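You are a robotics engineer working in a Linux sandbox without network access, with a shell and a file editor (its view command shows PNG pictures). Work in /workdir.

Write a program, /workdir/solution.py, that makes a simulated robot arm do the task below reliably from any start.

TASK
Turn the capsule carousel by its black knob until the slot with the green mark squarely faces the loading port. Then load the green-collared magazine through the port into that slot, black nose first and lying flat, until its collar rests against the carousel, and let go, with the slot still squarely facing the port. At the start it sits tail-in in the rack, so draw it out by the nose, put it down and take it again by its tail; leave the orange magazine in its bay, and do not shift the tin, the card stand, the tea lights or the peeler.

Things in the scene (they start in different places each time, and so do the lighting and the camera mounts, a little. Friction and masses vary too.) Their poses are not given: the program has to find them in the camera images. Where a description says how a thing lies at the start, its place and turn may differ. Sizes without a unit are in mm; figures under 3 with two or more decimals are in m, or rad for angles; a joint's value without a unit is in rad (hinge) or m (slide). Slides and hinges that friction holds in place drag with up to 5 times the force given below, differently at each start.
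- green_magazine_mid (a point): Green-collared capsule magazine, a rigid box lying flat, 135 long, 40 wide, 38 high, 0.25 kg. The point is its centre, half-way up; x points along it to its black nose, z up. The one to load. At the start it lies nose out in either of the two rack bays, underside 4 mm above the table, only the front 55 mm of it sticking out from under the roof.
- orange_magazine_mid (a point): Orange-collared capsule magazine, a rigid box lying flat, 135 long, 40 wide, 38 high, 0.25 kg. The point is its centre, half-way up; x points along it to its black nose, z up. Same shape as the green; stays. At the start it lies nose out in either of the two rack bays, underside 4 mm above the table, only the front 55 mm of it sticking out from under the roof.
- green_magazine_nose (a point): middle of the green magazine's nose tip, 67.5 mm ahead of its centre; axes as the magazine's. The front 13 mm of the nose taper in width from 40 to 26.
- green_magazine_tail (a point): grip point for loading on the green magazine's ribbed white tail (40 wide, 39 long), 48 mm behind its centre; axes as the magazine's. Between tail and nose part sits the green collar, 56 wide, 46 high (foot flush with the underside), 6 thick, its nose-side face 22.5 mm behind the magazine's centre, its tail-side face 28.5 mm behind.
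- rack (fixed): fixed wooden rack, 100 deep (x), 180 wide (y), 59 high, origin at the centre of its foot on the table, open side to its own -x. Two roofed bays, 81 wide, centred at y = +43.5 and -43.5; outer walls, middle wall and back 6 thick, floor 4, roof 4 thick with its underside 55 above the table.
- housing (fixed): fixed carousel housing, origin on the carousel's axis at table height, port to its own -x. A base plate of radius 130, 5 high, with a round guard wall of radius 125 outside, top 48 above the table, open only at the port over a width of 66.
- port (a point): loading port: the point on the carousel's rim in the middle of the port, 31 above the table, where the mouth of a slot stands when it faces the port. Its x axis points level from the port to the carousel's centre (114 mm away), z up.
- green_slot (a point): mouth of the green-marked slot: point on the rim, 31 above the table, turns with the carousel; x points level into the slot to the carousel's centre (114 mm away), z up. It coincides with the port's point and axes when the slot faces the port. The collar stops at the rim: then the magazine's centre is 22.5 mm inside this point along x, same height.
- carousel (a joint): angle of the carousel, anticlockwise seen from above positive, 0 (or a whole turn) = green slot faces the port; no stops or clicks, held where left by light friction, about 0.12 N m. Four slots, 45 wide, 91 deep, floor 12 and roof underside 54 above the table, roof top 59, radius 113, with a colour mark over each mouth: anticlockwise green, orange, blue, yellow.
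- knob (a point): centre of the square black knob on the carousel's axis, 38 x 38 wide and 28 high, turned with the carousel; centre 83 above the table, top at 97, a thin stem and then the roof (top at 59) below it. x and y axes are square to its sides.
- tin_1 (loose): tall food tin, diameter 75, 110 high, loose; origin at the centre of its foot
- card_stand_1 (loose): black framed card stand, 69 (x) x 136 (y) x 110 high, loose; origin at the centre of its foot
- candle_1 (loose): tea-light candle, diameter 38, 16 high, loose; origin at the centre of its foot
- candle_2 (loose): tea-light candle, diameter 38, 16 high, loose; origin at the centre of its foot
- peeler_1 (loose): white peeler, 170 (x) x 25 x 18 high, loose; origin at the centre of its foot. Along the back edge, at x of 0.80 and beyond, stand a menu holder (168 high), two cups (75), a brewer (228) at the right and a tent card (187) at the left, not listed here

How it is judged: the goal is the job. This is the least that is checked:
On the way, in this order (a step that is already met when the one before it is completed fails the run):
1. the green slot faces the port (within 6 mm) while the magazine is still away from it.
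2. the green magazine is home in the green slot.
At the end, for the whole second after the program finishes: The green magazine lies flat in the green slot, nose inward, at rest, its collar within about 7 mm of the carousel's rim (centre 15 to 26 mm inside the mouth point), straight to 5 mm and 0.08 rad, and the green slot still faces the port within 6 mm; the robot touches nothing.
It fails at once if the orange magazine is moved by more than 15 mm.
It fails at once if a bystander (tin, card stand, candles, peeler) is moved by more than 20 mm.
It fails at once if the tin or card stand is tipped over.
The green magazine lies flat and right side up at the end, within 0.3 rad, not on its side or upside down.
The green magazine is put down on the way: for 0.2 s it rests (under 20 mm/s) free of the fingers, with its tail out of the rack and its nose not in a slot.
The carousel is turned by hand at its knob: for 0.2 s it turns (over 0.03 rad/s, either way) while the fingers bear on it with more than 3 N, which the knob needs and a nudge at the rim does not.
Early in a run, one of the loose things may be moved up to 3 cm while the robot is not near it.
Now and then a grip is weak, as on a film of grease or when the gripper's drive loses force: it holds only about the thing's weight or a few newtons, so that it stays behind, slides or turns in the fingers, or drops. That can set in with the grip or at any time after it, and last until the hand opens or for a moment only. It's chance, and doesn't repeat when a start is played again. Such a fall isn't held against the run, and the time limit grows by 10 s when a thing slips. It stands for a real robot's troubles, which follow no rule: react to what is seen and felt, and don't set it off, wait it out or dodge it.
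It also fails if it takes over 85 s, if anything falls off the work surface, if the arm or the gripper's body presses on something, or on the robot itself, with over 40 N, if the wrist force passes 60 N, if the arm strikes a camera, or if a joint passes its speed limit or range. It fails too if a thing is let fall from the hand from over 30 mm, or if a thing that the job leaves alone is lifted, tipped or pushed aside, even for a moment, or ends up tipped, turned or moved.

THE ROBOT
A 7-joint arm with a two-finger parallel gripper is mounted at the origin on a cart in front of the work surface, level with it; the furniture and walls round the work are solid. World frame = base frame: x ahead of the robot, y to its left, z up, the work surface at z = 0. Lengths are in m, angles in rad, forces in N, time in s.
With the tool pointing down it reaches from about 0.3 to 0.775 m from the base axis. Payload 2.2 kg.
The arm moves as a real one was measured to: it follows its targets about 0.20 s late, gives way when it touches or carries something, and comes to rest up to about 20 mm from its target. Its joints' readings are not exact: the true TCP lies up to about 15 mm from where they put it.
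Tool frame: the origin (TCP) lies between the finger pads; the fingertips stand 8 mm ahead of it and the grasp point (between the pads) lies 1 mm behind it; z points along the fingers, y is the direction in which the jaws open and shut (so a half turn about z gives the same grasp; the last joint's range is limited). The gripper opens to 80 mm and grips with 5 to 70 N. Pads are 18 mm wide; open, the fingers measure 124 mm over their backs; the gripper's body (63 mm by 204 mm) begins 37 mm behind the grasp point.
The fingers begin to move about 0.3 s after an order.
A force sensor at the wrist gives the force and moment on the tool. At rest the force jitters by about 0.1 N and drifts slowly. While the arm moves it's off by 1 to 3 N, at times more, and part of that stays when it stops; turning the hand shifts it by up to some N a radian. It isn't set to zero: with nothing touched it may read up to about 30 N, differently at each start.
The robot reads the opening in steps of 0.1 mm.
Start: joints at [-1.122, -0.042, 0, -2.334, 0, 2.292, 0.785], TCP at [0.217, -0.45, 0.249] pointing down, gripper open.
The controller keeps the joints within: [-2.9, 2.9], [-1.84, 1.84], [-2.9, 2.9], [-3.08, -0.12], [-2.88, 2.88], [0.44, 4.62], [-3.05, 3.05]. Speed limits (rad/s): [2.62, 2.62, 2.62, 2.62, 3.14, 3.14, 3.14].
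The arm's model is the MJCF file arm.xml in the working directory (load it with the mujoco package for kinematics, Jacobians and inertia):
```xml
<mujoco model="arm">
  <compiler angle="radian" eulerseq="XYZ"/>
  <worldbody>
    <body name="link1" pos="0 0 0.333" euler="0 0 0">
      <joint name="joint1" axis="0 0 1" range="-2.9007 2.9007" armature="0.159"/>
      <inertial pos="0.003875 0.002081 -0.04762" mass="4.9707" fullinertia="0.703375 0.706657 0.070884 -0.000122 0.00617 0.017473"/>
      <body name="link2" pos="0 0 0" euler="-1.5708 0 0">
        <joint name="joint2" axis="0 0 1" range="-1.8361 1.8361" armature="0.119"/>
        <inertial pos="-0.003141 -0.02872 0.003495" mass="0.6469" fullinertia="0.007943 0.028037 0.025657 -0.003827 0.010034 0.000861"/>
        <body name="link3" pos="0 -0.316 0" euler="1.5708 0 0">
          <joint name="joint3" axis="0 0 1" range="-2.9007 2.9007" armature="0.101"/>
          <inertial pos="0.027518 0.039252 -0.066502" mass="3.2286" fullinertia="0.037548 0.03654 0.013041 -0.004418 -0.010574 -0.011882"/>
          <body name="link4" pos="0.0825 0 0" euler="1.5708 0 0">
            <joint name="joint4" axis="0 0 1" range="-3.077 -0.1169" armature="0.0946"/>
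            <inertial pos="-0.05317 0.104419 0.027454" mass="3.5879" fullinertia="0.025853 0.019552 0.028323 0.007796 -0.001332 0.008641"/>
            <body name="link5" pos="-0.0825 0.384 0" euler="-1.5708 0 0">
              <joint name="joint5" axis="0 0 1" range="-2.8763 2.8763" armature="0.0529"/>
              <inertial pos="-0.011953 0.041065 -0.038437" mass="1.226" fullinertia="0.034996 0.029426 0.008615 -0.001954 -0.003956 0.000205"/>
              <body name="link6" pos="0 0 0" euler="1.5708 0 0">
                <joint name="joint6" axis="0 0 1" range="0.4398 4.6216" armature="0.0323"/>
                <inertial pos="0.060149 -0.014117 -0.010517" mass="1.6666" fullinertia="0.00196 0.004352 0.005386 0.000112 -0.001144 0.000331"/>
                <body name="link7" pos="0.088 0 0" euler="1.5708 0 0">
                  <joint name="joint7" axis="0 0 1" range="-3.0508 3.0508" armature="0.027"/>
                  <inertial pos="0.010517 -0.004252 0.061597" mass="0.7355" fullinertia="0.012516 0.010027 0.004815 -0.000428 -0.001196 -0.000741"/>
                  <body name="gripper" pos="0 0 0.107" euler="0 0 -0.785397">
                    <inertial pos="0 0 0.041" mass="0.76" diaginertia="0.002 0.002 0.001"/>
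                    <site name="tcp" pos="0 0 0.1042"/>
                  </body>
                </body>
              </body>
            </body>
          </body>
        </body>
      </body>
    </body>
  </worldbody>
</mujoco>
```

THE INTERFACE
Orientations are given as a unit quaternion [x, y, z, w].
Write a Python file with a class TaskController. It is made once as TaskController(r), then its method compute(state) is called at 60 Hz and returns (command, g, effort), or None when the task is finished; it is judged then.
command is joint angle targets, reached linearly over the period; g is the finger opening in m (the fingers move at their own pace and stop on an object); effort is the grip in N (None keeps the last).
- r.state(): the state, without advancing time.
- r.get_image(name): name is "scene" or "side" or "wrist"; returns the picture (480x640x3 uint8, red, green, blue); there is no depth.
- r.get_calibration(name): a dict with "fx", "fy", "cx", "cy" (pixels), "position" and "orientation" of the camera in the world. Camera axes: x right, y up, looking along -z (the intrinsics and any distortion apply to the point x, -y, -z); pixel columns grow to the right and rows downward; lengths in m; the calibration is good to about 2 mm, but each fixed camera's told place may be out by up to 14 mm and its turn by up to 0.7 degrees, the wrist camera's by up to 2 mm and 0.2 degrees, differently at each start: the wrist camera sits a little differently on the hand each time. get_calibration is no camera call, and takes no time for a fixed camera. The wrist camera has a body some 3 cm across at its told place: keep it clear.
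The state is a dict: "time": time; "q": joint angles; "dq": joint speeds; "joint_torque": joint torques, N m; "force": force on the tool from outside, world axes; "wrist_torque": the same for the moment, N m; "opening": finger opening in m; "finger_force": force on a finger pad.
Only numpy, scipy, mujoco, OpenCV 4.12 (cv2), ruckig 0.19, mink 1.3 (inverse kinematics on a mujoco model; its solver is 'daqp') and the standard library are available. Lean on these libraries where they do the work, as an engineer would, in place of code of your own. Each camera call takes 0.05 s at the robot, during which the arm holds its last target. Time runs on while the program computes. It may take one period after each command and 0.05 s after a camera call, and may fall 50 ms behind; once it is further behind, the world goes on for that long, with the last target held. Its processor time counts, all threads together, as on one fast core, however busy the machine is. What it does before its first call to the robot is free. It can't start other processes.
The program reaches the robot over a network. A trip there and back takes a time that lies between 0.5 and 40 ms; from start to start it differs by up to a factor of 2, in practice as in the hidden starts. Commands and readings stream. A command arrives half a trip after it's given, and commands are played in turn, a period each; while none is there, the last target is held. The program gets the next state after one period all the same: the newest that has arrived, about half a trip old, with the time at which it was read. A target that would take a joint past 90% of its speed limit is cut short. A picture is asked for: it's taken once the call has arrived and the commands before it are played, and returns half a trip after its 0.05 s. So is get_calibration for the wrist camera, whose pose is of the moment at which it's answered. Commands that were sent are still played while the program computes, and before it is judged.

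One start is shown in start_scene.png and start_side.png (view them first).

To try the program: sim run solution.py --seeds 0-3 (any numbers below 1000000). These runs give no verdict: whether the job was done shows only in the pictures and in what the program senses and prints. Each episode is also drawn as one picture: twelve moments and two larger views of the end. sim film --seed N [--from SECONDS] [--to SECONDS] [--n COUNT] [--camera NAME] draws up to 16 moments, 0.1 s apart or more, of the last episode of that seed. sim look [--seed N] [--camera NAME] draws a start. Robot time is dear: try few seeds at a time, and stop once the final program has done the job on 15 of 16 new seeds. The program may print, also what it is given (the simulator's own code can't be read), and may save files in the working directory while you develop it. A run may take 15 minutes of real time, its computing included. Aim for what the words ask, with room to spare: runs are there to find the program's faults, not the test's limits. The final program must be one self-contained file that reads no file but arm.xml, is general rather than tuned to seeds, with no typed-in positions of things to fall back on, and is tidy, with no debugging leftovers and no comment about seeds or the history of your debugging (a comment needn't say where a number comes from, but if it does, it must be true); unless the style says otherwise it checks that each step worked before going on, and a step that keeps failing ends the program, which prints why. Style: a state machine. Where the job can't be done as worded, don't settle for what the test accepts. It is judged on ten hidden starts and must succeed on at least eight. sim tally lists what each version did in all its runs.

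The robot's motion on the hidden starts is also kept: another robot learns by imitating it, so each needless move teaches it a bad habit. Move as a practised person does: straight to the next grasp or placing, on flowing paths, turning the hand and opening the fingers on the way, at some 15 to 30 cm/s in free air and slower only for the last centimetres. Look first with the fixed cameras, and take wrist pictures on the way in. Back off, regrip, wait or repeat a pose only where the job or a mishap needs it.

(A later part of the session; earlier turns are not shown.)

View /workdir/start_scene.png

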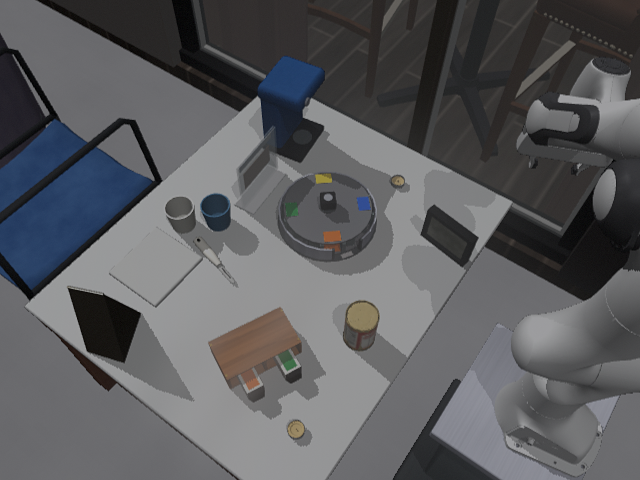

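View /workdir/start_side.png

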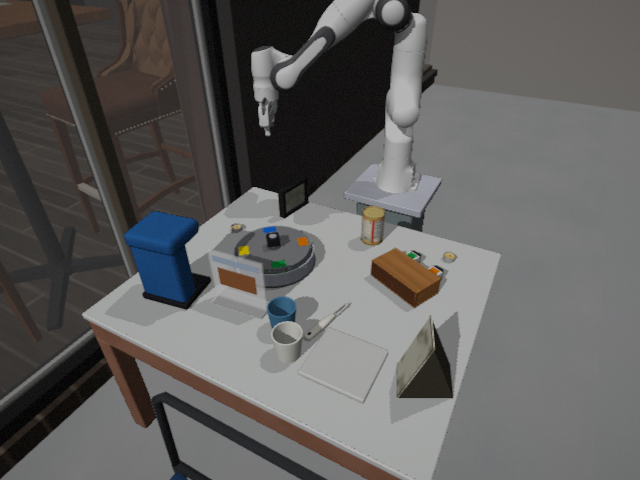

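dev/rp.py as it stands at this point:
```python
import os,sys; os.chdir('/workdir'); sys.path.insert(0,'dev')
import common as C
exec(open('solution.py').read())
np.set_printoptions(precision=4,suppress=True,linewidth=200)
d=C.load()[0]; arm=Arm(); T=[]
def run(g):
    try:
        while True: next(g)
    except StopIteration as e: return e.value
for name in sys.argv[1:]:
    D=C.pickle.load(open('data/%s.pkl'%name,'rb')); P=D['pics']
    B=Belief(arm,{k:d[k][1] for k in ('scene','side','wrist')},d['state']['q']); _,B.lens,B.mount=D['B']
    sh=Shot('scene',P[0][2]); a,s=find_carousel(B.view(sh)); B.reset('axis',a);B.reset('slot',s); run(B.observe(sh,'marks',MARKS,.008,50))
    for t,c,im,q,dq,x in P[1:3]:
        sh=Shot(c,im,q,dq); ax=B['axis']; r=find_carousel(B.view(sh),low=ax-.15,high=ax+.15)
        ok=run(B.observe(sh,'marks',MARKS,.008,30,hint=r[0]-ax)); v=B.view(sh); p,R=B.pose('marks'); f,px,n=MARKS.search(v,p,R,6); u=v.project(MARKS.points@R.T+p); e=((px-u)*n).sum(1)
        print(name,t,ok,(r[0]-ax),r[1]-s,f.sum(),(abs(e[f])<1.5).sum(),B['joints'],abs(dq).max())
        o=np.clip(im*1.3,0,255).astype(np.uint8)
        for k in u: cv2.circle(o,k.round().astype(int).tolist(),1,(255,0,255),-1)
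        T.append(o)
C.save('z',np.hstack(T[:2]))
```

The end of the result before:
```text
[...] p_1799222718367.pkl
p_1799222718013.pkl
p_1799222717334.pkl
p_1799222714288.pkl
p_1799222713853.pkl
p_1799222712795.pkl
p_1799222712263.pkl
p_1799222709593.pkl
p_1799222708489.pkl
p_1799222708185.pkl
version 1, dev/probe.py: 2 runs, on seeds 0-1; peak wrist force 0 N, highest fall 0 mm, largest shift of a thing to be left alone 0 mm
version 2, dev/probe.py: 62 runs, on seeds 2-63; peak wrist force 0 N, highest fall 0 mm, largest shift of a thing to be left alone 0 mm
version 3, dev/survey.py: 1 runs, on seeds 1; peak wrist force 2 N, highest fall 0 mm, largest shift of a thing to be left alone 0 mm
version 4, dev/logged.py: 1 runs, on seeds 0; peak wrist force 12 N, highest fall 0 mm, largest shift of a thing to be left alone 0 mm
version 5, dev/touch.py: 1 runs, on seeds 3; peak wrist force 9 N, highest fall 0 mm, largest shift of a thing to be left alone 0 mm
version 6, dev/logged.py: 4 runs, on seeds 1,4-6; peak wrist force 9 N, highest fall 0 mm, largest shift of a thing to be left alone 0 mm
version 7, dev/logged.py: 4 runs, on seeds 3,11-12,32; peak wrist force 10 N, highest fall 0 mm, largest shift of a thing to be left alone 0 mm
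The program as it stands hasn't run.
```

```bash
cd /workdir; sed -n 300,345p dev/e_task.py; cat dev/show.py dev/common.py; cd dev; python rp.py r_5863 r_10982 r_6407 r_5426 r_7568 r_3425 r_16305 r_2328 r_7349
```

```text
        if carousel is None or rack is None:
            self.say("the carousel or the rack with the green magazine is not to be seen")
            return self.survey
        belief.reset("axis", carousel[0])
        belief.reset("slot", carousel[1])
        belief.reset("rack", rack[0])
        seen = yield from self.observe(shot, "marks", MARKS, 0.008, 50)
        port = find_port(belief.view(shot), belief["axis"])
        if not seen or port is None or not (yield from self.observe_rack(shot, 0.007)):
            self.say("the marks, the port or the rack cannot be made out")
            return self.survey
        belief.reset("port", port, [0.05])
        yield from self.observe(shot, "tab", TAB, 0.005, 12)
        position, rotation = belief.pose("rack")
        self.green_bay = np.sign((rack[1] - position[:2]) @ rotation[:2, 1])
        self.magazine = self.in_bay()
        return self.take_knob

    def take_knob(self):
        """Grips the knob by the pair of sides that leaves the hand the least turning to do."""
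        belief, start = self.belief, self.motion.pose
        middle, sweep = bearing(belief["axis"]) + np.pi / 4, self.slot_angle()
        yaws = [yaw for yaw in belief["slot"][0] + np.arange(-8, 9) * np.pi / 2
                if max(abs(yaw - middle), abs(yaw + sweep - middle)) < 2.8]
        yaw = min(yaws, key=lambda y: abs(y - start[3]) + 0.9 * abs(y + sweep - wrap(belief["rack"][2])))
        offset = yaw - belief["slot"][0]

        def knob():
            return np.array([*belief["axis"], KNOB_Z + 0.002, yaw + wrap(belief["slot"][0] + offset - yaw), 0])

        def look():
            seen = yield from self.observe_carousel((yield from self.picture("wrist")))
            self.motion.aim(knob())
            return seen

        goal = knob()
        if start[2] > self.TRAVEL_Z - 0.02:
            over = goal + (start - goal) * (0.25, 0.25, 0.75, 0.15, 0)
            drop = min(start[2] - goal[2], 0.11)
            path = curve(start, over, *(raised(goal, share * drop) for share in (0.9, 0.55, 0.25, 0)))
        else:
            path = arch(start, goal, self.TRAVEL_Z)
        self.motion.start(path, FAST)
        good = yield from self.close_in(KNOB_WIDTH, look, self.look_round())
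        return self.turn_knob if good else self.regain_knob

import sys
from common import *
D=pickle.load(open('/workdir/data/%s.pkl'%sys.argv[1],'rb')); L=D['log']
if len(sys.argv)>2: L=[l for l in L if float(sys.argv[2])<l[0]['time']<float(sys.argv[3])]
t=np.array([l[0]['time'] for l in L]); g=lambda k:np.array([l[0][k] for l in L]); H=np.array([l[2] for l in L]); R=np.array([l[3] for l in L])
c,s=np.cos(H[:,3]),np.sin(H[:,3]); loc=lambda V:np.c_[V[:,0]*c+V[:,1]*s,-V[:,0]*s+V[:,1]*c,V[:,2]]
v=np.linalg.norm(np.gradient(H[:,:3],t,axis=0),axis=1)
plot('z',t,[('speed, z, yawrate/10',np.c_[v,H[:,2],abs(np.gradient(H[:,3],t))/10]),('err mm (hand frame)',loc(H-R)*1e3),('yaw,pitch err mrad',(H-R)[:,3:]*1e3),('F hand frame',loc(g('force')-g('force')[:5].mean(0))),('M',loc(g('wrist_torque')-g('wrist_torque')[:5].mean(0))),('open, ff, cpu ms',np.c_[g('opening')*1e3,g('finger_force'),[l[4]*1e3 for l in L]])],W=1700,H=210,marks=[(a,b[:12]) for a,b in D['msg']]+[(p[0],'|') for p in D['pics']])
ims=[cv2.putText(cv2.resize(p[2],(480,360),interpolation=cv2.INTER_AREA),'%.1f'%p[0],(5,20),0,.7,(255,0,255),2) for p in D['pics'] if t[0]-.5<p[0]<t[-1]+.5]
while len(ims)%4: ims.append(ims[0]*0)
save('y',np.vstack([np.hstack(ims[i:i+4]) for i in range(0,len(ims),4)]))
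import numpy as np, cv2, pickle, glob
from scipy.spatial.transform import Rotation as Rot
def load(): return [pickle.load(open(f,'rb')) for f in sorted(glob.glob('/workdir/data/p_*.pkl'))]
def proj(c,P):
    R=Rot.from_quat(c['orientation']).as_matrix()@np.diag([1,-1,-1])
    p=(np.asarray(P)-c['position'])@R
    return np.stack([c['fx']*p[...,0]/p[...,2]+c['cx'],c['fy']*p[...,1]/p[...,2]+c['cy']],-1)
def ortho(im,c,z,x0=0.2,x1=0.9,y0=-0.5,y1=0.5,res=0.002):
    X,Y=np.meshgrid(np.arange(x1,x0,-res),np.arange(y1,y0,-res),indexing='ij')
    uv=proj(c,np.stack([X,Y,np.full_like(X,z)],-1)).astype(np.float32)
    return cv2.remap(im,uv[...,0],uv[...,1],cv2.INTER_LINEAR)
def save(n,im): cv2.imwrite('/workdir/pics/'+n+'.png',im[...,::-1])
import mujoco
_m=mujoco.MjModel.from_xml_path('/workdir/arm.xml'); _d=mujoco.MjData(_m)
def fk(q):
    _d.qpos[:]=q; mujoco.mj_kinematics(_m,_d); return _d.site_xpos[0].copy(), _d.site_xmat[0].reshape(3,3).copy()
def plot(name,t,panels,W=1500,H=230,marks=()):
    out=[]; cols=[(220,0,0),(0,150,0),(0,0,230),(200,130,0),(150,0,180),(0,160,160),(60,60,60)]
    t=np.asarray(t); fx=lambda v:50+(v-t[0])/(t[-1]-t[0])*(W-60)
    for title,Y in panels:
        Y=np.asarray(Y,float).reshape(len(t),-1); im=np.full((H,W,3),255,np.uint8); lo,hi=np.nanmin(Y),np.nanmax(Y)+1e-9
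        fy=lambda v:H-15-(v-lo)/(hi-lo)*(H-30)
        for v in np.linspace(lo,hi,5):
            cv2.line(im,(50,int(fy(v))),(W,int(fy(v))),(225,)*3); cv2.putText(im,'%.3g'%v,(0,int(fy(v))),0,.4,(0,0,0))
        for v in range(int(t[0])+1,int(t[-1])+1):
            cv2.line(im,(int(fx(v)),0),(int(fx(v)),H),(225,)*3); cv2.putText(im,str(v),(int(fx(v)),H-2),0,.4,(0,0,0))
        for i,(v,s) in enumerate(marks):
            if t[0]<=v<=t[-1]: cv2.line(im,(int(fx(v)),0),(int(fx(v)),H),(150,150,255)); cv2.putText(im,s,(int(fx(v)),25+10*(i%3)),0,.35,(0,0,0))
        for k in range(Y.shape[1]): cv2.polylines(im,[np.c_[fx(t),fy(Y[:,k])].astype(np.int32)],False,cols[k%7],1,cv2.LINE_AA)
        cv2.putText(im,title,(60,12),0,.5,(0,0,0)); out.append(im)
    save(name,np.vstack(out))
r_5863 2.2417 True [ 0.0139 -0.007 ] 0.018438739650226327 87 75 [ 0.0017  0.0057  0.0059 -0.007   0.0396  0.0048 -0.0131] 0.6108221937248294
r_5863 2.6333 True [ 0.001 -0.003] -0.0006474809931498408 131 123 [ 0.0152  0.009   0.0044 -0.0008  0.0344  0.0005  0.0087] 0.455399660169467
r_10982 2.375 True [ 0.0071 -0.0082] 0.0007905254841253928 79 62 [ 0.0019  0.0038  0.0047 -0.0046  0.0188 -0.0047 -0.0047] 0.48555572912211226
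r_10982 2.7833 True [ 0.0018 -0.0004] 0.001742546671369194 131 97 [ 0.0006  0.0054  0.013  -0.0042  0.0237  0.0007  0.0017] 0.40210582917207227
r_6407 2.4083 True [-0.004  -0.0168] -0.0018278083777678589 102 102 [ 0.0045  0.0071  0.0072 -0.0044  0.0273  0.001  -0.0019] 0.4167365957310131
r_6407 2.8167 True [-0.0001  0.0007] -0.0011583706180839926 136 136 [ 0.0006  0.0068  0.0084 -0.0052  0.0298  0.0027 -0.0062] 0.32532192354971423
r_5426 2.8667 True [ 0.0042 -0.0093] 0.01746169279950749 102 102 [ 0.0011  0.0072  0.005  -0.005   0.0292  0.0006 -0.0043] 0.5452159930547474
r_5426 3.3167 True [0.0007 0.001 ] 0.00795918810619134 136 136 [-0.0023  0.0054  0.0087 -0.0072  0.0299  0.0012 -0.0027] 0.323738584036622
r_7568 2.2333 True [-0.0114 -0.0184] -0.0013422592266942868 102 102 [ 0.005   0.0085  0.0086 -0.0034  0.0255  0.0047  0.0054] 0.6536795671262233
r_7568 2.675 True [-0.0015 -0.0001] -0.00626616681833303 136 136 [ 0.0023  0.0081  0.0091 -0.0047  0.0272  0.0044 -0.0011] 0.21643828161910542
r_3425 2.4 True [-0.0064 -0.0129] -0.007100717223957442 102 102 [ 0.0017  0.005   0.0072 -0.0019  0.0289 -0.0039 -0.0034] 0.6450755221766986
r_3425 2.8417 True [-0.0015 -0.0006] -0.008504855345673246 136 136 [ 0.0002  0.0057  0.0084 -0.002   0.0298 -0.0027 -0.0078] 0.23551485926153393
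r_16305 2.2583 True [ 0.0053 -0.0154] 0.013882585479041254 136 136 [ 0.0029  0.0028  0.0074 -0.0041  0.0265 -0.0053  0.0003] 0.7216927486788739
r_16305 2.6833 True [0.0009 0.0004] -0.0013240733048218156 136 136 [ 0.0046  0.0054  0.0069 -0.0005  0.0271 -0.0059  0.0001] 0.32222240765836146
r_2328 2.3917 True [-0.0095 -0.0071] 0.003920992457667749 102 102 [-0.0004  0.0078  0.0048 -0.002   0.0293  0.0025 -0.001 ] 0.6112436530406828
r_2328 2.8333 True [-0.0018 -0.0007] -0.0034091592442735408 136 136 [-0.0028  0.0078  0.0064 -0.0025  0.0296  0.0012 -0.0058] 0.23001492847598903
r_7349 2.0583 True [ 0.0123 -0.0066] 0.01896010014086702 128 127 [-0.0014  0.005   0.0038 -0.0063  0.0287 -0.0034 -0.0004] 0.6646031385830472
r_7349 2.4667 True [0.0009 0.0008] -9.605717641292255e-05 136 136 [-0.0009  0.0069  0.0035 -0.0042  0.0282 -0.0016 -0.    ] 0.3425772719624453
```

```bash
cd /workdir/dev; cat > bl.py <<'E'
import sys
from common import *
rows=[]
for n in sys.argv[1:]:
    D=pickle.load(open('/workdir/data/%s.pkl'%n,'rb')); P=[p for p in D['pics'] if p[1]=='wrist']
    rows.append(np.hstack([np.clip(p[2]*1.3,0,255).astype(np.uint8) for p in (P[0],P[1],P[4])]))
save('z',np.vstack(rows))
E
python bl.py r_5863 r_10982
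```

View /workdir/pics/z.png

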